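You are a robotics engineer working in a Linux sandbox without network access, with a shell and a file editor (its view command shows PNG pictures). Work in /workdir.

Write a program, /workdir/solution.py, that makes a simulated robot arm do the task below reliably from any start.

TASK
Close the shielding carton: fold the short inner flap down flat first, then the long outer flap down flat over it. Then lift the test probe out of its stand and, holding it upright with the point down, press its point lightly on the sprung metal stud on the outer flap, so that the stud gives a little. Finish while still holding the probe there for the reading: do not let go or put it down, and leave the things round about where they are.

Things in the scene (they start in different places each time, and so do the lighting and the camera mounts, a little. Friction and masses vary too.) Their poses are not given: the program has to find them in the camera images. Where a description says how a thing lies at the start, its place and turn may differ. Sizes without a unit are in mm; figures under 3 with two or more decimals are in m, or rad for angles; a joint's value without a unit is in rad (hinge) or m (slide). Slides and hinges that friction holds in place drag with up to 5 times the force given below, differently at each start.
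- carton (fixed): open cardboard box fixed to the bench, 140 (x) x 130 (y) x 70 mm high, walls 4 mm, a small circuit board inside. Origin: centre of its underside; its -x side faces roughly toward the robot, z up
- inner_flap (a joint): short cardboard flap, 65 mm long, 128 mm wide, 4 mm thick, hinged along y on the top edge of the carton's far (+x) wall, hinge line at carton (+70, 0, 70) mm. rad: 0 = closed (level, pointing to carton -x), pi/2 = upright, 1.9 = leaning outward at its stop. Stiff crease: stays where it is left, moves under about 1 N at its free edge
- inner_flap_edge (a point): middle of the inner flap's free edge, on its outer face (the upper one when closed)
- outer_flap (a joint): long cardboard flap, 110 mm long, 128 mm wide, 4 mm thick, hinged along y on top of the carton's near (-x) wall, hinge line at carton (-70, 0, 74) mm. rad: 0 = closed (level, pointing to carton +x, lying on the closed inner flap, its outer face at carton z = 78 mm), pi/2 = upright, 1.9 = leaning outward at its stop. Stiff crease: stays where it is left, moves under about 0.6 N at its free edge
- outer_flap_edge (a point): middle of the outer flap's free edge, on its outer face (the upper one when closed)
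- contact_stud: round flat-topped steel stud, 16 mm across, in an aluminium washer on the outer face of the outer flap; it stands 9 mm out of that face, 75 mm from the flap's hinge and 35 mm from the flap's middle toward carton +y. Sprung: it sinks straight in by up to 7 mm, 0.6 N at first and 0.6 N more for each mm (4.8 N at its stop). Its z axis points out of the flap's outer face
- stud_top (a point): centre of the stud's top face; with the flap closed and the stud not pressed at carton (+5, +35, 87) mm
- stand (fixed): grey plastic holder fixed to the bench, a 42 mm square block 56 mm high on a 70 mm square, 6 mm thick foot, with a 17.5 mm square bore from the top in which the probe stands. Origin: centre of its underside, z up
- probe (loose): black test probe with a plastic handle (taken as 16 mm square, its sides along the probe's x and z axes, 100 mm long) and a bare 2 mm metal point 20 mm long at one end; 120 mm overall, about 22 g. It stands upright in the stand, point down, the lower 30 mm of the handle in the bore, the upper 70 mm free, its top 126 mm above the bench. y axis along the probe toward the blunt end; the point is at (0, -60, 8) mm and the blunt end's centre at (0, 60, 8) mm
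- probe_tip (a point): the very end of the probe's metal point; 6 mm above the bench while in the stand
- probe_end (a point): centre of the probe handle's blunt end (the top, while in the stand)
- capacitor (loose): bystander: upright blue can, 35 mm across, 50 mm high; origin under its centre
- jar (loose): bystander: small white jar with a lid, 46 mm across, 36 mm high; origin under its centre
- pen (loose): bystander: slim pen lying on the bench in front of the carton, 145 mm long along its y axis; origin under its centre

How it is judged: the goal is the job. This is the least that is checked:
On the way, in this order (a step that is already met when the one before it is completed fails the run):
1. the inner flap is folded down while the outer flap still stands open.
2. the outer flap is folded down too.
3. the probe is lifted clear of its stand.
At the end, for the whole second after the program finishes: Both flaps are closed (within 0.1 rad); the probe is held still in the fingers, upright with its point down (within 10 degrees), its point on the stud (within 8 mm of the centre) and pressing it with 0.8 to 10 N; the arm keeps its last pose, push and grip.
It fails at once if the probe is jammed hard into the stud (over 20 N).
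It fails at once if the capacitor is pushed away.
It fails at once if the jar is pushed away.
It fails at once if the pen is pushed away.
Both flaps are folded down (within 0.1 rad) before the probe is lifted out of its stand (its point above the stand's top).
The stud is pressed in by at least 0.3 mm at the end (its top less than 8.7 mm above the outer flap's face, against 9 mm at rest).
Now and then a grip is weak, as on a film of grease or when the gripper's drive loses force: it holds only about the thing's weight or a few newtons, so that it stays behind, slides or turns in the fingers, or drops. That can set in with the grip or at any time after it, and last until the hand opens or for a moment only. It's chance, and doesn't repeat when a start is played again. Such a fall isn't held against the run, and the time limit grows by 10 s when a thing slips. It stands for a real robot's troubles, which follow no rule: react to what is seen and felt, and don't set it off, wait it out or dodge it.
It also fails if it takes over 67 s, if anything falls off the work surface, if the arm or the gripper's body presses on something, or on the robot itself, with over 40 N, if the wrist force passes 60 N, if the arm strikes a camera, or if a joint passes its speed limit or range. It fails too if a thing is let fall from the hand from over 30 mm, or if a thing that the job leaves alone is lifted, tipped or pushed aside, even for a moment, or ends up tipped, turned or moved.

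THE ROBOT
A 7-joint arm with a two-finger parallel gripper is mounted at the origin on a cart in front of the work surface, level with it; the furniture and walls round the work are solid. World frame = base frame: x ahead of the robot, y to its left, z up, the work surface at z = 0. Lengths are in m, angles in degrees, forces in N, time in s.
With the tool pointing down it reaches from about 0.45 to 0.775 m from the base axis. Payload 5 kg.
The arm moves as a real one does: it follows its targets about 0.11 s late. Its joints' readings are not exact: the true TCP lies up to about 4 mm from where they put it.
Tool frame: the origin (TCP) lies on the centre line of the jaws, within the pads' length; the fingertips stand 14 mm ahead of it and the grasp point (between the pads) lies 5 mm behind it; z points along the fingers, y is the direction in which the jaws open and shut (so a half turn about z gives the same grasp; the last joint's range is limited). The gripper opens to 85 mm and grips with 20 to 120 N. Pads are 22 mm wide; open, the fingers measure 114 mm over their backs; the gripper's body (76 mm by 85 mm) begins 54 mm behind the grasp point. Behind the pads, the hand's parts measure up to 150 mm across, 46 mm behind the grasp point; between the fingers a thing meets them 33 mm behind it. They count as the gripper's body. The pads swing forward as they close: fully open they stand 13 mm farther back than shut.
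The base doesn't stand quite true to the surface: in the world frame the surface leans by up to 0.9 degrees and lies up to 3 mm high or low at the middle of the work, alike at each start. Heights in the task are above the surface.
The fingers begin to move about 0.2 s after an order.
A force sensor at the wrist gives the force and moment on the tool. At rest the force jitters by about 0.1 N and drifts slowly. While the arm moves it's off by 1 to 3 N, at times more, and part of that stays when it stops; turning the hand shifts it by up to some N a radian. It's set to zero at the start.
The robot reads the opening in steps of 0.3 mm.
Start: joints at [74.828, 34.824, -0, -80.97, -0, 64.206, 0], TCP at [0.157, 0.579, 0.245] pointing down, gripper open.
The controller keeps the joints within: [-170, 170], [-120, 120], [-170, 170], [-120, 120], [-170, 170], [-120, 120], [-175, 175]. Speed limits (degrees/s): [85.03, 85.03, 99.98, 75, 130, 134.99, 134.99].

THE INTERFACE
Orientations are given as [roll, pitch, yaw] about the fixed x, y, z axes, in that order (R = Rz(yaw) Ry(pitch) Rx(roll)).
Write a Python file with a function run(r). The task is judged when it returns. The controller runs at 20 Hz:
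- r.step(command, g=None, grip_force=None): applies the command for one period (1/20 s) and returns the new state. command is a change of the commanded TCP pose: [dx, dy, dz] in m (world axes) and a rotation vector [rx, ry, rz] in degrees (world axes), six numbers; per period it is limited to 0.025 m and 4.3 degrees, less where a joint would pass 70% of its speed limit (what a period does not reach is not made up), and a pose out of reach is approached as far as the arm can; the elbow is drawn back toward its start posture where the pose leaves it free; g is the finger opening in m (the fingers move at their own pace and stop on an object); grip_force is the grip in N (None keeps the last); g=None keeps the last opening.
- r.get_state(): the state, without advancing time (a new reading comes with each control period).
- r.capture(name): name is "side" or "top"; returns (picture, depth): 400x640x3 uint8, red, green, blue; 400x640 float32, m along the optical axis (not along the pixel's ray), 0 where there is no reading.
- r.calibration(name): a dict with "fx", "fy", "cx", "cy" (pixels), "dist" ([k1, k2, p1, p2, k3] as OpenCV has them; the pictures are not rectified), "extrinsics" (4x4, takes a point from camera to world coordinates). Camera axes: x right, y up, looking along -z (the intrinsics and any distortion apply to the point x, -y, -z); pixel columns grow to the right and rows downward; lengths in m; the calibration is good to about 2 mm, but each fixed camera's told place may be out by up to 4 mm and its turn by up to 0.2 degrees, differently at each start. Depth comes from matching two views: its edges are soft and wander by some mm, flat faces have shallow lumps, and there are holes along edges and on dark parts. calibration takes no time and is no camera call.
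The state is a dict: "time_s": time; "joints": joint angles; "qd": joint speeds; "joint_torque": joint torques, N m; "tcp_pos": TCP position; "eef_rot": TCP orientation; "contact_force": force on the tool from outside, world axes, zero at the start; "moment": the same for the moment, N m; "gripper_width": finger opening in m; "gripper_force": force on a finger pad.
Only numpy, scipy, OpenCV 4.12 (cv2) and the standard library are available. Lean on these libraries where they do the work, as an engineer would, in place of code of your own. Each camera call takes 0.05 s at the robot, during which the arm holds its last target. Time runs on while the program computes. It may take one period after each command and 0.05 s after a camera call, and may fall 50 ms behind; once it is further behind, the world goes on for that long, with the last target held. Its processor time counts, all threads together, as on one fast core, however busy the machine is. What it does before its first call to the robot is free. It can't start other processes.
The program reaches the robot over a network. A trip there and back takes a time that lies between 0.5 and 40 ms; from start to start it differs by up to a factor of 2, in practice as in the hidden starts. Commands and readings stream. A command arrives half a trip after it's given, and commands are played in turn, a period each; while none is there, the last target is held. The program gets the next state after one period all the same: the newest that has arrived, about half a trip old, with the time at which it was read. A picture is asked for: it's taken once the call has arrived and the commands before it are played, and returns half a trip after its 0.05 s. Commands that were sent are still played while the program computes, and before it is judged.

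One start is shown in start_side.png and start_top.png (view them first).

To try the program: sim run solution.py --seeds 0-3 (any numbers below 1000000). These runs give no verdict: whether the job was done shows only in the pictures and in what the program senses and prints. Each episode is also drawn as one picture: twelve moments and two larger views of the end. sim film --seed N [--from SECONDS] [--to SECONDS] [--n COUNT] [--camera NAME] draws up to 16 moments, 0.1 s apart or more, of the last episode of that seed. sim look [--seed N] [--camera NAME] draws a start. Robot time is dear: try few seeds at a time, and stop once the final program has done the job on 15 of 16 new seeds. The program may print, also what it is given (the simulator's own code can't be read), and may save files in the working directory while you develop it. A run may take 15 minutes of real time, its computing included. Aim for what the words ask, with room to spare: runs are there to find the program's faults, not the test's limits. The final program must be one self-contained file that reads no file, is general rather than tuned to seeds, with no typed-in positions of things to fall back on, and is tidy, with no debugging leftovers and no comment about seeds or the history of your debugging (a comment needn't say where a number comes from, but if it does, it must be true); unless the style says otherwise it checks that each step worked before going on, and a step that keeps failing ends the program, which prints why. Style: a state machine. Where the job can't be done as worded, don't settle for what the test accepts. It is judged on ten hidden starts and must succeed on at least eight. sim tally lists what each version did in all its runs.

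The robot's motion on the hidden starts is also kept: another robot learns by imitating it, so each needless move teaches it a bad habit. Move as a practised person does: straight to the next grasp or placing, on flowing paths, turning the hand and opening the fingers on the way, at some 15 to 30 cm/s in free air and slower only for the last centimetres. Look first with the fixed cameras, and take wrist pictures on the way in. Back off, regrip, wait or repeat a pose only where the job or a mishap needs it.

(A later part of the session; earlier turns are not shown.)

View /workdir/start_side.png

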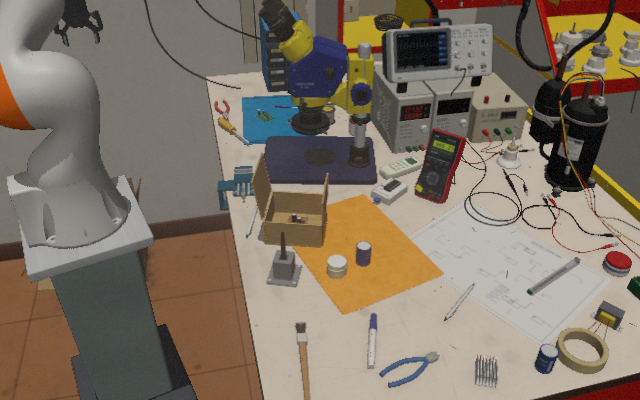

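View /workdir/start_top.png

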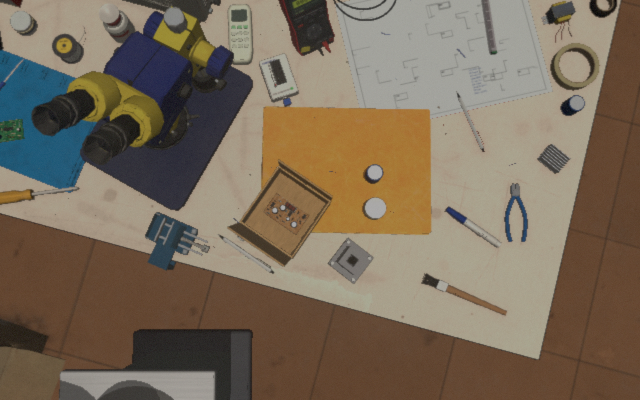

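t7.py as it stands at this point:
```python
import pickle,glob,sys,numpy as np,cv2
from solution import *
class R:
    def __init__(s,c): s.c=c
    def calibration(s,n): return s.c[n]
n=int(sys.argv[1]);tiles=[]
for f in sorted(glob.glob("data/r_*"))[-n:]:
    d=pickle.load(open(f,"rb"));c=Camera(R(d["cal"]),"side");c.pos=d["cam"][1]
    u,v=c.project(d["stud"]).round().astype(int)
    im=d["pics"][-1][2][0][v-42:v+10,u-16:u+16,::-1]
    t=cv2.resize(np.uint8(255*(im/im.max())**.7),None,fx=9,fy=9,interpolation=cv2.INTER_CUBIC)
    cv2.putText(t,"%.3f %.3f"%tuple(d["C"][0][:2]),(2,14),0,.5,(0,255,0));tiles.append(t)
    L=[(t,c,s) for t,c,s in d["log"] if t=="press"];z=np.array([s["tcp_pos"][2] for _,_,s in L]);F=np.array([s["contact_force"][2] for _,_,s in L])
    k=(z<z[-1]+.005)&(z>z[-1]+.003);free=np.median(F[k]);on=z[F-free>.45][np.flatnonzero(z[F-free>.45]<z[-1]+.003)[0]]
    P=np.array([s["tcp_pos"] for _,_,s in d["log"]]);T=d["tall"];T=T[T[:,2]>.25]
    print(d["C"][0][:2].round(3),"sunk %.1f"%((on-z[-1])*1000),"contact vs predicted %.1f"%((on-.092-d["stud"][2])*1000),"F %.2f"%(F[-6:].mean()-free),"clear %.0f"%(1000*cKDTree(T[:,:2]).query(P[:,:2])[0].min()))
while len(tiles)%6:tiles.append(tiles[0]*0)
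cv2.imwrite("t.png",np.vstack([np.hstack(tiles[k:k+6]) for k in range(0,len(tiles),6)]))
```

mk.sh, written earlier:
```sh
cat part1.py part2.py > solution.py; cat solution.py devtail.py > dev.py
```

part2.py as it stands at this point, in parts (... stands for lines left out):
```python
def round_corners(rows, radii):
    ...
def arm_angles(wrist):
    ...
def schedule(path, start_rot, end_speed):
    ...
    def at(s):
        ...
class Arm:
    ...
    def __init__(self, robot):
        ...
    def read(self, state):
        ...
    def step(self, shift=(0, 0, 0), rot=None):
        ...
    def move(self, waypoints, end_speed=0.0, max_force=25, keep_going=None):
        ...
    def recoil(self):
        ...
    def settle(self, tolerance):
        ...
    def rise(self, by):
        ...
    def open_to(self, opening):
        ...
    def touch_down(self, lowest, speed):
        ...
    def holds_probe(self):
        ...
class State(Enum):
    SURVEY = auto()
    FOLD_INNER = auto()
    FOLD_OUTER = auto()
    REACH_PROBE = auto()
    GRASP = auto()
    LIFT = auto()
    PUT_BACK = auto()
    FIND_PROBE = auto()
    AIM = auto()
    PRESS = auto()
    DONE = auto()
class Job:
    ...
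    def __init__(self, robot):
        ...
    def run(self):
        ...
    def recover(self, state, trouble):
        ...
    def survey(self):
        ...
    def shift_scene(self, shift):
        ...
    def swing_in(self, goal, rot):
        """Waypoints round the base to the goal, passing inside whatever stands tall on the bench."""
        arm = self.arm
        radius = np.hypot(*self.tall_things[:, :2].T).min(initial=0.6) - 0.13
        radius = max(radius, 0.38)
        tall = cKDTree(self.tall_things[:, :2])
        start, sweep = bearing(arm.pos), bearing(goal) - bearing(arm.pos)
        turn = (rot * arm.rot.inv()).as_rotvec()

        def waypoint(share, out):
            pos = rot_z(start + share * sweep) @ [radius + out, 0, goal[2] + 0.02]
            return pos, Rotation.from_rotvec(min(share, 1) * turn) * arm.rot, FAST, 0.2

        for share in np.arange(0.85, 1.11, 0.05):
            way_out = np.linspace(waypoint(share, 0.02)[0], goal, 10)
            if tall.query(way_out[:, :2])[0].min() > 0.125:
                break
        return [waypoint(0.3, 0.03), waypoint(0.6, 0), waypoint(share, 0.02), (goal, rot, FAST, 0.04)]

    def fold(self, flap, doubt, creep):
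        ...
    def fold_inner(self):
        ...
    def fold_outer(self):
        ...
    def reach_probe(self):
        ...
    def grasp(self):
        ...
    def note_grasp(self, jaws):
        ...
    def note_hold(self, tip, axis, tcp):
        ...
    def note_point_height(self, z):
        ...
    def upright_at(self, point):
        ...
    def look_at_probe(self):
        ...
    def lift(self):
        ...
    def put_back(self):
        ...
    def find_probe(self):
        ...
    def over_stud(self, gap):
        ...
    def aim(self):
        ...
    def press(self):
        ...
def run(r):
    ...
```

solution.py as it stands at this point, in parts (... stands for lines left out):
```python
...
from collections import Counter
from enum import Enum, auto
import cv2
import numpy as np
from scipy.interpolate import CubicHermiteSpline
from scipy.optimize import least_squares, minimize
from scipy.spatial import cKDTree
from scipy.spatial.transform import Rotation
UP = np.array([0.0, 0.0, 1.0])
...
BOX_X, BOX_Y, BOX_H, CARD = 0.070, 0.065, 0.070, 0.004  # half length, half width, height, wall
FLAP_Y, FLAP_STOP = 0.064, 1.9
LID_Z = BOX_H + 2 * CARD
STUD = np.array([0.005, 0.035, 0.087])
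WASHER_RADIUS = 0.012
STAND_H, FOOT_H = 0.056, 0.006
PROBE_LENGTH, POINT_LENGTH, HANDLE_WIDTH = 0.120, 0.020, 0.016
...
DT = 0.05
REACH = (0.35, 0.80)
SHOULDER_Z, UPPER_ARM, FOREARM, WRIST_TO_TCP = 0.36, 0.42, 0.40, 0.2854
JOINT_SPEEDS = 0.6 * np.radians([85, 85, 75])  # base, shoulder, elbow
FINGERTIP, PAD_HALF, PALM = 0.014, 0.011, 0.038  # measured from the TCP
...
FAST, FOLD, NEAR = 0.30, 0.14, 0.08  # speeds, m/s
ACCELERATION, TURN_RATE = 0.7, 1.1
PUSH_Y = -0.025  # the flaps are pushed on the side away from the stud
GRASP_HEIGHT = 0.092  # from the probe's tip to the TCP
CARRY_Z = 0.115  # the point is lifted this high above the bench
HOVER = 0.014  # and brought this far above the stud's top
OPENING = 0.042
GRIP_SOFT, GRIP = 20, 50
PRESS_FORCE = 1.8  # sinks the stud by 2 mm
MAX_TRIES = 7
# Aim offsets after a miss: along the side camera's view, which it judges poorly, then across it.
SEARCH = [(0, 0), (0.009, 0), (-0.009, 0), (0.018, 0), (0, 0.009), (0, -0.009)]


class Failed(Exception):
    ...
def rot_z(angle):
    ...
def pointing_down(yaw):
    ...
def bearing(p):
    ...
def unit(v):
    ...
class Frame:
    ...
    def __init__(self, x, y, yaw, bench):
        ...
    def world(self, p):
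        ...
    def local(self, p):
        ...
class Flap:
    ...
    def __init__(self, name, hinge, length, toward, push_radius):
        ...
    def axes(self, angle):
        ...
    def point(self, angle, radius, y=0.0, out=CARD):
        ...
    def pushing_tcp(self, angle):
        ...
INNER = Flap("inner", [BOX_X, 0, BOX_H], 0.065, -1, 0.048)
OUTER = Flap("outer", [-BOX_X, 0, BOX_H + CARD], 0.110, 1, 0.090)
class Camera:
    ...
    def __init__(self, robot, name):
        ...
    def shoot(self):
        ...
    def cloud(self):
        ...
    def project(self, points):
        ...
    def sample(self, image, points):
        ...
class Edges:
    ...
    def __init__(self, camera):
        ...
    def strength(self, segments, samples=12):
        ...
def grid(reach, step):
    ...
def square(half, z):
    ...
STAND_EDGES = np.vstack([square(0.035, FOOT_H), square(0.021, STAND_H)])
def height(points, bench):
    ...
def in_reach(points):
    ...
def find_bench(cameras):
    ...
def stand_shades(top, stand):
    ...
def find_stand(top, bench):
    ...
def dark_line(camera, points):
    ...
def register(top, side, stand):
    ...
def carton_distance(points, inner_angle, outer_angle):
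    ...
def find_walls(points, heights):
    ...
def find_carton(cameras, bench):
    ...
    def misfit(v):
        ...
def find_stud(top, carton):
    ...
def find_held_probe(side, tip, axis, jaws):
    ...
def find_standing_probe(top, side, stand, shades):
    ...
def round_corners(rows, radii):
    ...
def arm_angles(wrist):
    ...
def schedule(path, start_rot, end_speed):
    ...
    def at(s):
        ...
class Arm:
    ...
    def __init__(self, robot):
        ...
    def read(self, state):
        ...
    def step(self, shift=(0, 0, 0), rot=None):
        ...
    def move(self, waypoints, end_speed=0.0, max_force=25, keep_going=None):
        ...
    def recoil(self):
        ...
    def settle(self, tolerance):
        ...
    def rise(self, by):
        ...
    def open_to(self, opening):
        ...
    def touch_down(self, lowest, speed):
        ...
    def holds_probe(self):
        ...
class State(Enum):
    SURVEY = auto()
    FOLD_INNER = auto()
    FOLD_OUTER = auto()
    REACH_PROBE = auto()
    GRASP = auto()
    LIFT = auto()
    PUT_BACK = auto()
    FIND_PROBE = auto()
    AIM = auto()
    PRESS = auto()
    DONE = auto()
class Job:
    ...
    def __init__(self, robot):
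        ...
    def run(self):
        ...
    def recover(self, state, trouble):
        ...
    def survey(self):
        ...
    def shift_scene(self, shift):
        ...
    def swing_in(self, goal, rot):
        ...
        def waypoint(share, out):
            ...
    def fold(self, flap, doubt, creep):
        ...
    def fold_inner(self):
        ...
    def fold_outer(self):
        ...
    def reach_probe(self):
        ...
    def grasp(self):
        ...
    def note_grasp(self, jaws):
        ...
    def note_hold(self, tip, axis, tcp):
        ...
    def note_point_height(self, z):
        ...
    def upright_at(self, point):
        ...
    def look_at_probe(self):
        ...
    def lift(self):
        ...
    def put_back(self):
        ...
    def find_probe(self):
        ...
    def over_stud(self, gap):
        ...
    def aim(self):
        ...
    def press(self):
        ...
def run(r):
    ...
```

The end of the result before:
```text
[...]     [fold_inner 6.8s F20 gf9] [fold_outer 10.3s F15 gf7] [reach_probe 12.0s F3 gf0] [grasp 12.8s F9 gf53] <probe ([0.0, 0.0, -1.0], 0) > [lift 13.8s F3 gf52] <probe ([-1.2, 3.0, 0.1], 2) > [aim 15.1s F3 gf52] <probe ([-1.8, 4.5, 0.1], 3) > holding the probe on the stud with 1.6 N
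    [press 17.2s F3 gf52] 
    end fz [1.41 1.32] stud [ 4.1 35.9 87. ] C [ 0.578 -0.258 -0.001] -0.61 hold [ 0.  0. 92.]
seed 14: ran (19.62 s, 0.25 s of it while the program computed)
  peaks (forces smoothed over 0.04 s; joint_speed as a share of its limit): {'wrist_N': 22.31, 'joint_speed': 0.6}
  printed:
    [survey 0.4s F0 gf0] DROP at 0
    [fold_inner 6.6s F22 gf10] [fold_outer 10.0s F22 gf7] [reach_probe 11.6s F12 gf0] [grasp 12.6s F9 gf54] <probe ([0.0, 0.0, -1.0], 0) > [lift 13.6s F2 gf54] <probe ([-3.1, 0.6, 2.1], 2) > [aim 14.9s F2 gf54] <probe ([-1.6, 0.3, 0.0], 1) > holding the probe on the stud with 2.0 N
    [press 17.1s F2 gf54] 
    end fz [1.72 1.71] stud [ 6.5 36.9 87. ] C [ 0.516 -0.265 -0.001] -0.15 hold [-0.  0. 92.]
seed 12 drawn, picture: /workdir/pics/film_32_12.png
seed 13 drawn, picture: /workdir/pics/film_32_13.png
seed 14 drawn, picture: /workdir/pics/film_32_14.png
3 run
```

```bash
cd /workdir; python3 - <<'E'
s=open("part2.py").read()
def rep(a,b):
    global s
    assert s.count(a)==1,a
    s=s.replace(a,b)
rep('''        radius = np.hypot(*self.tall_things[:, :2].T).min(initial=0.6) - 0.13
        radius = max(radius, 0.38)
''','''        radius = max(np.hypot(*self.tall_things[:, :2].T).min(initial=0.6) - 0.115, 0.40)
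''')
rep("goal[2] + 0.02]","goal[2] + 0.055 - out]")
rep("[waypoint(0.3, 0.03), waypoint(0.6, 0),","[waypoint(0.32, 0.02), waypoint(0.62, 0),")
open("part2.py","w").write(s)
E
sh mk.sh; (cat dev.py; echo "TICKS=[7]"; sed 's/<5: s.k/<1: s.k/' fault.py) > devf2.py; sim run devf2.py --seeds 15-16; python3 t7.py 6;python3 - <<'E'
import pickle,glob,numpy as np
from scipy.spatial import cKDTree
for f in sorted(glob.glob('data/r_*'))[-2:]:
    d=pickle.load(open(f,'rb'));Q=np.array([s["joints"] for t,c,s in d["log"]]);print(np.abs(Q).max(0).round())
    P=np.array([s["tcp_pos"] for t,c,s in d["log"]]);T=d["tall"];T=T[T[:,2]>.25];print((cKDTree(T[:,:2]).query(P[:200:5,:2])[0]*1000).round())
    print((np.linalg.norm(np.diff(P,axis=0),axis=1)[::3]*2000).round().astype(int))
E
```

View /workdir/t.png

```text
seed 15: ran (22.37 s, 0.23 s of it while the program computed)
  peaks (forces smoothed over 0.04 s; joint_speed as a share of its limit): {'wrist_N': 18.71, 'joint_speed': 0.6}
  printed:
    [survey 0.4s F0 gf0] DROP at 7
    [fold_inner 6.7s F17 gf8] [fold_outer 10.2s F12 gf6] [reach_probe 12.3s F3 gf0] [grasp 13.1s F14 gf54] <probe ([1.6, 0.6, -8.0], 1) > the probe slides in the fingers; going to PUT_BACK
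    [lift 14.1s F3 gf51] the probe does not go back into its bore; going to AIM
    [put_back 16.2s F27 gf51] <probe ([-4.3, -1.6, 4.1], 3) > [aim 17.5s F3 gf51] <probe ([-4.3, -1.6, 4.1], 3) > holding the probe on the stud with 1.8 N
    [press 19.9s F2 gf51] 
    end fz [1.88 1.85] stud [ 3.5 36.8 87. ] C [ 0.544 -0.307 -0.001] -0.9 hold [ -0.  -0. 100.]
seed 16: ran (25.63 s, 0.27 s of it while the program computed)
  peaks (forces smoothed over 0.04 s; joint_speed as a share of its limit): {'wrist_N': 19.35, 'joint_speed': 0.6}
  printed:
    [survey 0.4s F0 gf0] DROP at 7
    [fold_inner 6.6s F22 gf10] [fold_outer 10.0s F14 gf6] [reach_probe 11.6s F3 gf0] the grip is weak; going to GRASP
    [grasp 12.6s F12 gf9] [grasp 13.4s F5 gf50] <probe ([0.0, 0.0, -16.0], 0) > the probe slides in the fingers; going to PUT_BACK
    [lift 14.5s F3 gf51] [put_back 18.2s F3 gf0] [grasp 18.7s F7 gf50] <probe ([0.0, 0.0, -3.0], 0) > [lift 19.7s F3 gf49] <probe ([-1.5, 0.6, 1.0], 1) > [aim 21.0s F3 gf49] <probe ([-1.4, 0.6, 2.0], 1) > holding the probe on the stud with 1.5 N
    [press 23.1s F3 gf49] 
    end fz [1.26 1.33] stud [ 8.2 33.  87. ] C [ 0.571 -0.265 -0.001] -0.48 hold [-0. -0. 91.]
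seed 15 drawn, picture: /workdir/pics/film_34_15.png
seed 16 drawn, picture: /workdir/pics/film_34_16.png
2 run
[ 0.489 -0.251] sunk 1.9 contact vs predicted 2.6 F 1.88 clear 123
[ 0.516 -0.265] sunk 2.3 contact vs predicted -0.7 F 1.91 clear 124
[ 0.578 -0.258] sunk 1.4 contact vs predicted -1.3 F 1.52 clear 93
[ 0.492 -0.288] sunk 1.9 contact vs predicted -1.2 F 1.57 clear 127
[ 0.544 -0.307] sunk 2.2 contact vs predicted 5.4 F 2.00 clear 117
[ 0.571 -0.265] sunk 1.9 contact vs predicted -1.8 F 1.54 clear 105
[ 75.  58.  36. 115.  20.  71.  64.]
[644. 633. 583. 513. 443. 375. 311. 254. 196. 152. 121. 120. 136. 164.
 191. 212. 220. 234. 232. 221. 214. 212. 212. 212. 212. 212. 212. 212.
 212. 199. 174. 168. 170. 179. 193. 207. 211. 211. 211. 211.]
[ 0  7 17 27 29 30 29 30 29 29 29 29 29 29 29 29 29 29 29 29 30 30 30 28
 25 23 21 20 18 17 12 13 14 14 11  2  1  1  1  1  1  1  2  7 18 27 24 21
 23 26 22 15 16 14 14 14 14 14 14 14 14  7  1  0  0  1  4 14 21 16 12 11
 11 10 10 11 10 14 12  9  0  0  0  0  0  4 12 15 19 16  6  1 10 13 13  5
  2  2  2  3  7 13 14 13  6  4 13 23 29 29 23 13  5  3  3  1  1  1  1  1
  1  1  1  1  1  0  0  0]
[ 75.  60.  34. 115.  19.  72.  18.]
[647. 635. 586. 518. 450. 385. 325. 265. 207. 154. 119. 115. 130. 138.
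 159. 158. 144. 141. 141. 144. 149. 151. 151. 151. 151. 151. 152. 155.
 166. 159. 162. 164. 158. 159. 166. 166. 162. 162. 162. 163.]
[ 0  7 17 27 30 30 30 30 30 30 30 30 29 29 29 30 30 29 30 30 30 30 28 25
 23 21 19 18 18 17 11 13 14 14  7  1  1  1  1  1  1  1  5 14 25 25 22 22
 23 23 15 17 13 14 14 14 14 14 14 13  4  1  0  0  3 10 20 21 27 27 18 10
 14 12  9  0  0  0  0  1  0  0  0  0  0  0  0  4 12 15 19 16  6  1 10 13
 11  3  2  2  2  2  2  2  2  2  2  2  0  0  0  2  2  2  2  2  2  2  0  0
  0  0  7 13 16 20 13  5  4 13 23 29 29 23 13  5  3  3  1  1  1  1  1  1
  1  1  0  0  0]
```

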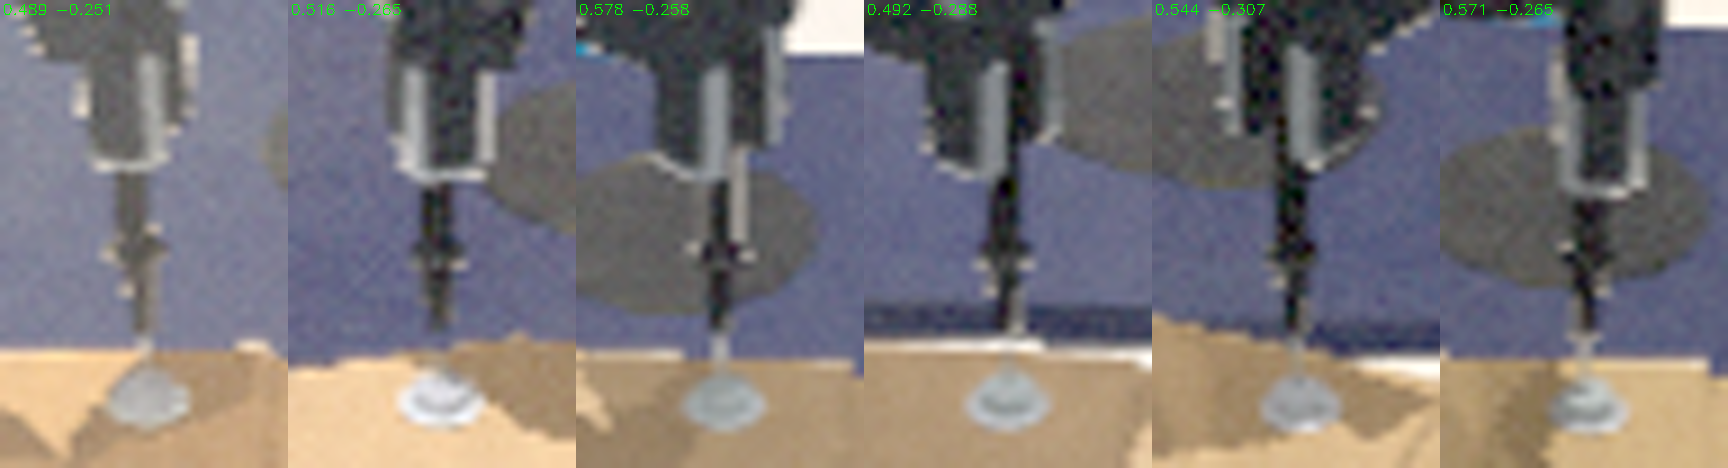

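```bash
cd /workdir; cat > t11.py <<'E'
import pickle,glob,numpy as np,sys
for f in sorted(glob.glob('data/r_*'))[int(sys.argv[1]):]:
    d=pickle.load(open(f,'rb'));T=d["tall"];T=T[T[:,2]>.23][::2];o={}
    for t,c,s in d["log"][::2]:
        p=s["tcp_pos"];h=T[:,2]-p[2];r=np.interp(h,[0,.04,.12,.14,.2,.24,.35],[.03,.065,.06,.05,.055,.072,.072])
        g=np.linalg.norm(T[:,:2]-p[:2],axis=1)-r;g[h<-.02]=1;k=np.argsort(g)[2]
        if g[k]<o.get(t,(9,))[0]/1000 or t not in o:o[t]=(int(g[k]*1000),round(float(T[k,2]),2))
    print(d["C"][0][:2].round(3),round(d["C"][1],2),{k:v for k,v in o.items() if k in("fold_inner","fold_outer","press")},"q4",round(max(abs(s["joints"][3]) for t,c,s in d["log"])))
E
python3 t11.py 4
```

```text
[ 0.563 -0.276] -1.05 {'fold_inner': (71, 0.47), 'fold_outer': (40, 0.47), 'press': (58, 0.27)} q4 119
[ 0.54  -0.338] -0.41 {'fold_inner': (71, 0.46), 'fold_outer': (164, 0.26), 'press': (115, 0.26)} q4 118
[ 0.544 -0.338] -0.78 {'fold_inner': (66, 0.46), 'fold_outer': (137, 0.45), 'press': (109, 0.27)} q4 119
[ 0.542 -0.26 ] -0.51 {'fold_inner': (69, 0.48), 'fold_outer': (104, 0.4), 'press': (60, 0.41)} q4 119
[ 0.53  -0.239] -0.48 {'fold_inner': (64, 0.48), 'fold_outer': (89, 0.4), 'press': (37, 0.4)} q4 119
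[ 0.566 -0.263] -0.4 {'fold_inner': (65, 0.47), 'fold_outer': (98, 0.33), 'press': (57, 0.33)} q4 119
[ 0.516 -0.243] -0.55 {'fold_inner': (68, 0.47), 'fold_outer': (97, 0.4)} q4 119
[ 0.547 -0.244] -0.58 {'fold_inner': (58, 0.47), 'fold_outer': (80, 0.4), 'press': (45, 0.32)} q4 119
[ 0.575 -0.26 ] -0.45 {'fold_inner': (61, 0.47), 'fold_outer': (91, 0.33), 'press': (41, 0.32)} q4 119
[ 0.514 -0.246] -0.55 {'fold_inner': (68, 0.46), 'fold_outer': (98, 0.4), 'press': (52, 0.42)} q4 119
[ 0.573 -0.264] -0.43 {'fold_inner': (61, 0.47), 'fold_outer': (88, 0.33), 'press': (35, 0.32)} q4 119
[ 0.549 -0.245] -0.6 {'fold_inner': (62, 0.46), 'fold_outer': (79, 0.39), 'press': (47, 0.32)} q4 119
[ 0.489 -0.25 ] -0.5 {'fold_inner': (63, 0.46), 'fold_outer': (111, 0.4), 'press': (32, 0.4)} q4 119
[ 0.489 -0.251] -0.5 {'fold_inner': (62, 0.46), 'fold_outer': (113, 0.38), 'press': (59, 0.41)} q4 119
[ 0.516 -0.265] -0.15 {'fold_inner': (65, 0.46), 'fold_outer': (108, 0.39), 'press': (59, 0.4)} q4 118
[ 0.578 -0.258] -0.61 {'fold_inner': (70, 0.48), 'fold_outer': (74, 0.47), 'press': (38, 0.32)} q4 119
[ 0.492 -0.288] -0.57 {'fold_inner': (68, 0.45), 'fold_outer': (145, 0.39), 'press': (96, 0.4)} q4 119
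[ 0.544 -0.307] -0.9 {'fold_inner': (63, 0.46), 'fold_outer': (96, 0.47), 'press': (88, 0.28)} q4 115
[ 0.571 -0.265] -0.48 {'fold_inner': (60, 0.46), 'fold_outer': (92, 0.41), 'press': (49, 0.32)} q4 115
```

```bash
cd /workdir; sed -i 's/^PRESS_FORCE = 1.8  # sinks the stud by 2 mm/PRESS_FORCE = 1.9  # sinks the stud by about 2 mm/' part1.py; sh mk.sh; (cat dev.py; echo "TICKS=[1]"; sed 's/<5: s.k/<4: s.k/' fault.py) > devf2.py; sim run devf2.py --seeds 17-17; sed -n '/^# -* the job/,$p' solution.py; awk 'length>110' solution.py
```

```text
seed 17: ran (25.43 s, 0.24 s of it while the program computed)
  peaks (forces smoothed over 0.04 s; joint_speed as a share of its limit): {'wrist_N': 21.17, 'joint_speed': 0.59}
  printed:
    [survey 0.4s F0 gf0] DROP at 1
    [fold_inner 6.4s F22 gf10] [fold_outer 9.9s F17 gf7] [reach_probe 11.5s F8 gf0] [grasp 12.2s F3 gf52] <probe ([0.0, 0.0, -38.0], 0) > the probe slides in the fingers; going to PUT_BACK
    [lift 13.2s F3 gf49] [put_back 17.8s F2 gf0] [grasp 18.4s F3 gf52] <probe ([0.0, 0.0, -1.0], 0) > [lift 19.5s F3 gf52] <probe ([-2.7, 1.6, 2.1], 2) > [aim 20.7s F3 gf52] <probe ([-1.3, 0.8, 3.0], 1) > holding the probe on the stud with 1.9 N
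    [press 22.9s F2 gf52] 
    end fz [1.97 1.98] stud [ 4.5 37.1 87. ] C [ 0.509 -0.251 -0.001] -0.43 hold [ 0. -0. 91.]
seed 17 drawn, picture: /workdir/pics/film_35_17.png
1 run
# ---------------------------------------------------------------- the job

class State(Enum):
    SURVEY = auto()
    FOLD_INNER = auto()
    FOLD_OUTER = auto()
    REACH_PROBE = auto()
    GRASP = auto()
    LIFT = auto()
    PUT_BACK = auto()
    FIND_PROBE = auto()
    AIM = auto()
    PRESS = auto()
    DONE = auto()


class Job:
    """The state machine: each state's method does its step, checks it and names the next state."""

    def __init__(self, robot):
        self.arm = Arm(robot)
        self.top, self.side = Camera(robot, "top"), Camera(robot, "side")
        self.tries = Counter()
        self.trouble = "no reason noted"
        self.carton = self.flap_angles = self.stand = self.tall_things = self.stud = None
        self.shades = None  # of the probe and the stand's top, seen from above
        self.standing = None  # the probe's tip and axis before it is grasped
        self.tip_in_hand = self.axis_in_hand = None  # and in the tool frame once it is held
        self.hold_is_sure = True  # the stand, not the camera, tells how the probe sits in the hand
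        self.misses = 0

    def run(self):
        state = State.SURVEY
        while state is not State.DONE:
            self.tries[state] += 1
            if self.tries[state] > MAX_TRIES:
                raise Failed(f"{state.name} keeps failing: {self.trouble}")
            state = getattr(self, state.name.lower())()

    def recover(self, state, trouble):
        print(f"{trouble}; going to {state.name}")
        self.trouble = trouble
        return state

    def survey(self):
        cameras = self.top, self.side
        for camera in cameras:
            camera.shoot()
        bench = find_bench(cameras)
        self.stand = find_stand(self.top, bench)
        if self.stand is None:
            return self.recover(State.SURVEY, "the stand with its probe is not seen")
        register(self.top, self.side, self.stand)
        found = find_carton(cameras, bench)
        if found is None:
            return self.recover(State.SURVEY, "the open carton is not seen")
        self.carton, self.flap_angles = found
        self.shades = stand_shades(self.top, self.stand)
        points = self.top.cloud()
        self.tall_things = points[in_reach(points) & (points[..., 2] > 0.22)]
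        return State.FOLD_INNER

    def shift_scene(self, shift):
        """Move all that was seen, to agree with what the arm has felt."""
        for thing in (self.carton, self.stand, self.top, self.side):
            thing.pos += shift
        if self.stud is not None:
            self.stud += shift

    # Folding

    def swing_in(self, goal, rot):
        """Waypoints round the base to the goal, passing inside whatever stands tall on the bench."""
        arm = self.arm
        radius = max(np.hypot(*self.tall_things[:, :2].T).min(initial=0.6) - 0.115, 0.40)
        tall = cKDTree(self.tall_things[:, :2])
        start, sweep = bearing(arm.pos), bearing(goal) - bearing(arm.pos)
        turn = (rot * arm.rot.inv()).as_rotvec()

        def waypoint(share, out):
            pos = rot_z(start + share * sweep) @ [radius + out, 0, goal[2] + 0.055 - out]
            return pos, Rotation.from_rotvec(min(share, 1) * turn) * arm.rot, FAST, 0.2

        for share in np.arange(0.85, 1.11, 0.05):
            way_out = np.linspace(waypoint(share, 0.02)[0], goal, 10)
            if tall.query(way_out[:, :2])[0].min() > 0.125:
                break
        return [waypoint(0.32, 0.02), waypoint(0.62, 0), waypoint(share, 0.02), (goal, rot, FAST, 0.04)]

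    def fold(self, flap, doubt, creep):
        """Sweep the flap down until it is felt to stop.

        Returns how far above the expected height it stopped, or None if that exceeds `doubt`.
        """
        arm, carton = self.arm, self.carton
        rot = pointing_down(carton.yaw)
        over = OUTER.hinge[2] + OUTER.length + FINGERTIP + 0.03
        here = carton.local(arm.pos)
        if np.hypot(*here[:2]) > 0.3:
            route = self.swing_in(carton.world([-0.05, PUSH_Y, over]), rot)
        else:
            route = [(carton.world([here[0] - 0.015, here[1], over]), rot, FAST, 0.06)]
        angle = min(max(self.flap_angles[flap], np.pi / 2) + 0.2, FLAP_STOP)
        self.flap_angles[flap] = FLAP_STOP  # a further try starts from right outside
        behind = flap.point(angle, flap.length)[0] - flap.toward * (PAD_HALF + 0.011)
        route += [
            (carton.world([behind, PUSH_Y, flap.hinge[2] + flap.length + 0.048]), rot, FAST, 0.04),
            (carton.world([behind, PUSH_Y, flap.pushing_tcp(np.pi / 2)[2]]), rot, FOLD, 0.04)]
        route += [(carton.world(flap.pushing_tcp(a)), rot, FOLD, 0.04)
                  for a in np.linspace(1.45, 0.7 * doubt / flap.push_radius, 8)]
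        flat = carton.world(flap.pushing_tcp(0))[2]
        arm.opening, arm.grip = 0.0, GRIP_SOFT
        if not arm.move(route, end_speed=creep) and arm.tcp[2] > flat + doubt:
            return None
        touched = arm.touch_down(flat - doubt - 0.001, creep)
        return None if touched is None or touched > flat + doubt else touched - flat

    def fold_inner(self):
        error = self.fold(INNER, doubt=0.008, creep=0.008)
        if error is None:
            return self.recover(State.FOLD_INNER, "the inner flap is not felt to lie flat")
        # The touch tells how high the bench is by the arm's own readings.
        self.shift_scene(error * UP)
        self.standing = self.stand.world(FOOT_H * UP), UP
        return State.FOLD_OUTER

    def fold_outer(self):
        if self.fold(OUTER, doubt=0.003, creep=0.005) is None:
            return self.recover(State.FOLD_OUTER, "the outer flap is not felt to lie flat")
        return State.REACH_PROBE

    # Taking the probe

    def reach_probe(self):
        """Bring the open jaws down round the handle, turned so that a slip shows in the side camera."""
        arm = self.arm
        tip, axis = self.standing
        facing = bearing(self.stand.pos - self.side.pos) - np.pi / 2
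        yaw = facing + (self.stand.yaw - facing + np.pi / 4) % (np.pi / 2) - np.pi / 4
        rot = Rotation.align_vectors(axis, UP)[0] * pointing_down(yaw)
        grasp = tip + GRASP_HEIGHT * axis
        above = grasp + 0.072 * axis
        speed, last_speed = (FAST, NEAR) if self.hold_is_sure else (0.2, 0.025)
        route = [(above, rot, speed, 0.03), (grasp + 0.048 * axis, rot, 2 * last_speed, 0),
                 (grasp, rot, last_speed, 0)]
        arm.opening = OPENING if self.hold_is_sure else 1.5 * OPENING
        if np.linalg.norm(arm.pos[:2] - above[:2]) < 0.01:
            arm.open_to(arm.opening)
            route = route[1:] if arm.pos[2] > route[1][0][2] else route[-1:]
        elif arm.pos[2] < above[2] - 0.02:
            rise = [*(0.85 * arm.pos[:2] + 0.15 * above[:2]), above[2]]
            route.insert(0, (rise, arm.rot, speed, 0.06))
        if not arm.move(route, max_force=10):
            return self.recover(State.FIND_PROBE, "the hand met something on its way to the probe")
        if not self.hold_is_sure:
            arm.settle(0.001)
        return State.GRASP

    def grasp(self):
        """Close on the handle, giving way sideways so that the jaws centre on it."""
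        arm = self.arm
        if arm.width < 0.025:
            arm.open_to(0.030)
        arm.opening, arm.grip = 0.030, GRIP_SOFT
        arm.step()
        if self.stud is None:
            self.top.shoot()
            self.stud = find_stud(self.top, self.carton)
        jaws = arm.rot.apply([0, 1, 0])
        unloaded, closed_ticks = arm.force, 0
        for tick in range(36):
            if tick <= 2:
                unloaded = arm.force
            load = (arm.force - unloaded) @ jaws
            if abs(arm.width - HANDLE_WIDTH) < 0.004:
                closed_ticks += 1
                if closed_ticks > 5 and arm.pad_force < 0.5 * GRIP_SOFT:
                    return self.recover(State.GRASP, "the grip is weak")
                if abs(load) < 2.5 and arm.pad_force > 0.7 * GRIP:
                    self.note_grasp(jaws)
                    return State.LIFT
                if abs(load) < 6 and arm.pad_force > 0.5 * GRIP_SOFT:
                    arm.grip = GRIP
            arm.opening = arm.opening - 0.003 if arm.opening > 0.013 else 0.0
            arm.step(jaws * np.clip(3.5e-5 * load, -0.001, 0.001) * (abs(load) > 1))
        if arm.width > 0.5 * HANDLE_WIDTH:
            return self.recover(State.GRASP, "the grip does not settle")
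        return self.recover(State.FIND_PROBE, "the jaws closed on nothing")

    def note_grasp(self, jaws):
        """The probe now lies midway between the jaws, wherever the cameras put it."""
        tip, axis = self.standing
        shift = jaws * ((self.arm.pos - tip) @ jaws)
        if self.hold_is_sure:
            self.shift_scene(shift)
        self.standing = tip + shift, axis
        self.note_hold(*self.standing, self.arm.pos)
        self.misses = 0

    def note_hold(self, tip, axis, tcp):
        self.tip_in_hand, self.axis_in_hand = self.arm.rot.inv().apply([tip - tcp, axis])

    def note_point_height(self, z):
        """Slide the noted probe along its axis until its point is at height z."""
        tip = self.arm.tcp + self.arm.rot.apply(self.tip_in_hand)
        self.tip_in_hand = self.tip_in_hand + (z - tip[2]) * self.axis_in_hand

    def upright_at(self, point):
        """Hand pose that holds the probe upright with its tip at the point."""
        rot = Rotation.align_vectors(UP, self.arm.rot.apply(self.axis_in_hand))[0] * self.arm.rot
        return point - rot.apply(self.tip_in_hand), rot

    def look_at_probe(self):
        """See how the probe sits in the hand, and note it; whether it has slid and has turned."""
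        arm = self.arm
        arm.settle(0.0035 if self.hold_is_sure else 0.001)
        tcp = (arm.tcp + arm.pos) / 2  # the arm is still closing in on its target
        self.side.shoot()
        offset, axis, jaws = arm.rot.apply([self.tip_in_hand, self.axis_in_hand, [0, 1, 0]])
        seen = find_held_probe(self.side, tcp + offset, axis, jaws) if arm.holds_probe() else None
        if seen is None:
            return False, False
        slide = (tcp + offset - seen[0]) @ axis
        slid, turned = slide > 0.0065, seen[1] @ axis < np.cos(np.radians(5.5))
        if turned or not self.hold_is_sure:
            self.note_hold(seen[0] + (0 if slid else slide) * seen[1], seen[1], tcp)
            self.hold_is_sure = False
        elif slid:
            self.tip_in_hand = self.tip_in_hand - slide * self.axis_in_hand
        return slid, turned

    def lift(self):
        arm = self.arm
        start = arm.pos
        clear = start + 0.03 * self.standing[1]
        top = self.upright_at(np.r_[self.standing[0][:2], self.stand.pos[2] + CARRY_Z])
        lifted = arm.move([(clear, arm.rot, FOLD, 0.01), (*top, FAST, 0)], max_force=35,
                          keep_going=arm.holds_probe)
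        if not arm.holds_probe():
            # The probe has risen no more than the hand, less the length that slid through.
            slid_through = PROBE_LENGTH - GRASP_HEIGHT + FINGERTIP
            in_bore = arm.tcp[2] - start[2] - slid_through < STAND_H - FOOT_H - POINT_LENGTH
            return self.recover(State.REACH_PROBE if in_bore and self.hold_is_sure else State.FIND_PROBE,
                                "the probe slid out of the fingers")
        if not lifted:
            return self.recover(State.PUT_BACK, "the probe sticks in the stand")
        slid, _ = self.look_at_probe()
        if slid and self.hold_is_sure:
            return self.recover(State.PUT_BACK, "the probe slides in the fingers")
        return State.AIM

    def put_back(self):
        """Lower the probe straight back into its bore, to take a fresh grip."""
        arm = self.arm
        seated = self.standing[0][2] - arm.rot.apply(self.tip_in_hand)[2]
        at_rim = seated + STAND_H - FOOT_H - POINT_LENGTH
        if arm.pos[2] > at_rim + 0.01:
            arm.move([(np.r_[arm.pos[:2], at_rim + 0.007], arm.rot, FOLD, 0)], end_speed=0.02)
        touched = arm.touch_down(seated + 0.005, 0.02)
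        if touched is not None and touched > seated + 0.018 and arm.holds_probe():
            arm.rise(CARRY_Z - STAND_H + POINT_LENGTH)
            return self.recover(State.AIM, "the probe does not go back into its bore")
        arm.open_to(OPENING)
        if arm.touch_down(self.standing[0][2] + GRASP_HEIGHT, 0.02) is not None:
            return self.recover(State.FIND_PROBE, "the probe has not sunk into its bore")
        return State.GRASP

    def find_probe(self):
        """Clear the top camera's view of the stand, and see whether the probe stands there."""
        arm = self.arm
        arm.opening = OPENING
        aside = self.carton.world([*STUD[:2], CARRY_Z + GRASP_HEIGHT])
        route = [(aside, pointing_down(arm.rot.as_euler("xyz")[2]), FAST, 0)]
        if arm.pos[2] < aside[2] - 0.02:
            route.insert(0, (np.r_[arm.pos[:2], aside[2]], arm.rot, FOLD, 0.02))
        arm.move(route)
        arm.settle(0.001)
        self.top.shoot()
        self.side.shoot()
        self.standing = find_standing_probe(self.top, self.side, self.stand, self.shades)
        if self.standing is None:
            raise Failed("the probe has fallen away from its stand, and cannot be taken upright")
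        self.hold_is_sure = np.allclose(self.standing[0], self.stand.world(FOOT_H * UP))
        return State.REACH_PROBE

    # The reading

    def over_stud(self, gap):
        """Hand pose that holds the point `gap` above the stud."""
        stud = self.carton.world(STUD) if self.stud is None else self.stud
        search = rot_z(bearing(stud - self.side.pos)) @ [*SEARCH[self.misses % len(SEARCH)], 0]
        return self.upright_at(stud + search + gap * UP)

    def aim(self):
        """Carry the probe over the stud, and check how it sits in the hand."""
        arm = self.arm
        pos, rot = self.over_stud(HOVER)
        route = [(pos, rot, FAST, 0)]
        if arm.pos[2] < pos[2] - 0.005:
            route.insert(0, (np.r_[arm.pos[:2], pos[2]], arm.rot, FOLD, 0.005))
        arrived = arm.move(route, max_force=10, keep_going=arm.holds_probe)
        if not arm.holds_probe():
            return self.recover(State.FIND_PROBE, "the probe fell from the fingers")
        if not arrived:
            self.hold_is_sure = False
            arm.rise(0.035)
            self.look_at_probe()
            return self.recover(State.AIM, "the probe met something on the way")
        if any(self.look_at_probe()):
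            self.hold_is_sure = False
            print("the probe has shifted in the fingers; aiming anew")
        return State.PRESS

    def press(self):
        """Sink the stud by feel, and hold until the force is steady."""
        arm = self.arm
        creep, stiffness = 0.007, 600  # m/s, N/m
        lid = self.carton.world([*STUD[:2], LID_Z])[2]
        pos, rot = self.over_stud(0.006 if self.hold_is_sure else 0.009)
        route = [(pos, rot, FOLD, 0)]
        if pos[2] > arm.pos[2]:
            route.insert(0, (np.r_[arm.pos[:2], pos[2] + 0.005], arm.rot, FOLD, 0.003))
        if not arm.move(route, end_speed=creep, max_force=10):
            self.note_point_height(lid)
            return self.recover(State.AIM, "the point met something early")
        # In a weak grip the probe can slide up until it meets the palm.
        lowest = lid + PROBE_LENGTH - PALM - 0.004
        forces, targets, still = [], [arm.pos[2]] * 3, 0
        while still < 10:
            forces.append(arm.force[2])
            targets.append(arm.pos[2])
            settled = len(forces) > 9
            free = np.median(forces[4:10] if settled else forces)
            pressing = np.mean(forces[-3:]) - free
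            # The readings are three periods behind the targets, so some force is still to come.
            coming = pressing + stiffness * (np.mean(targets[-6:-3]) - arm.pos[2])
            if not arm.holds_probe():
                return self.recover(State.FIND_PROBE, "the probe fell from the fingers")
            if forces[-1] - free > 1.7 * PRESS_FORCE or arm.pos[2] < lowest:
                self.note_point_height(lid)
                # A miss puts the noted hold in doubt; only after a fresh look does the search begin.
                self.misses += not self.hold_is_sure
                self.hold_is_sure = False
                arm.step(0.003 * UP)
                return self.recover(State.AIM, "the stud is not felt to give")
            if settled and coming > PRESS_FORCE - (0.35 if still else 0):
                still += 1
                arm.step()
            else:
                still = 0
                arm.step(-creep * DT * UP)
        _, turned = self.look_at_probe()
        if turned:
            return self.recover(State.AIM, "the probe turned in the fingers")
        arm.step()
        pressing = arm.force[2] - free
        if pressing < 0.6 * PRESS_FORCE or not arm.holds_probe():
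            return self.recover(State.AIM, "the press did not last")
        print(f"holding the probe on the stud with {pressing:.1f} N")
        return State.DONE


def run(r):
    try:
        Job(r).run()
    except Failed as reason:
        print(f"stopped: {reason}")
```

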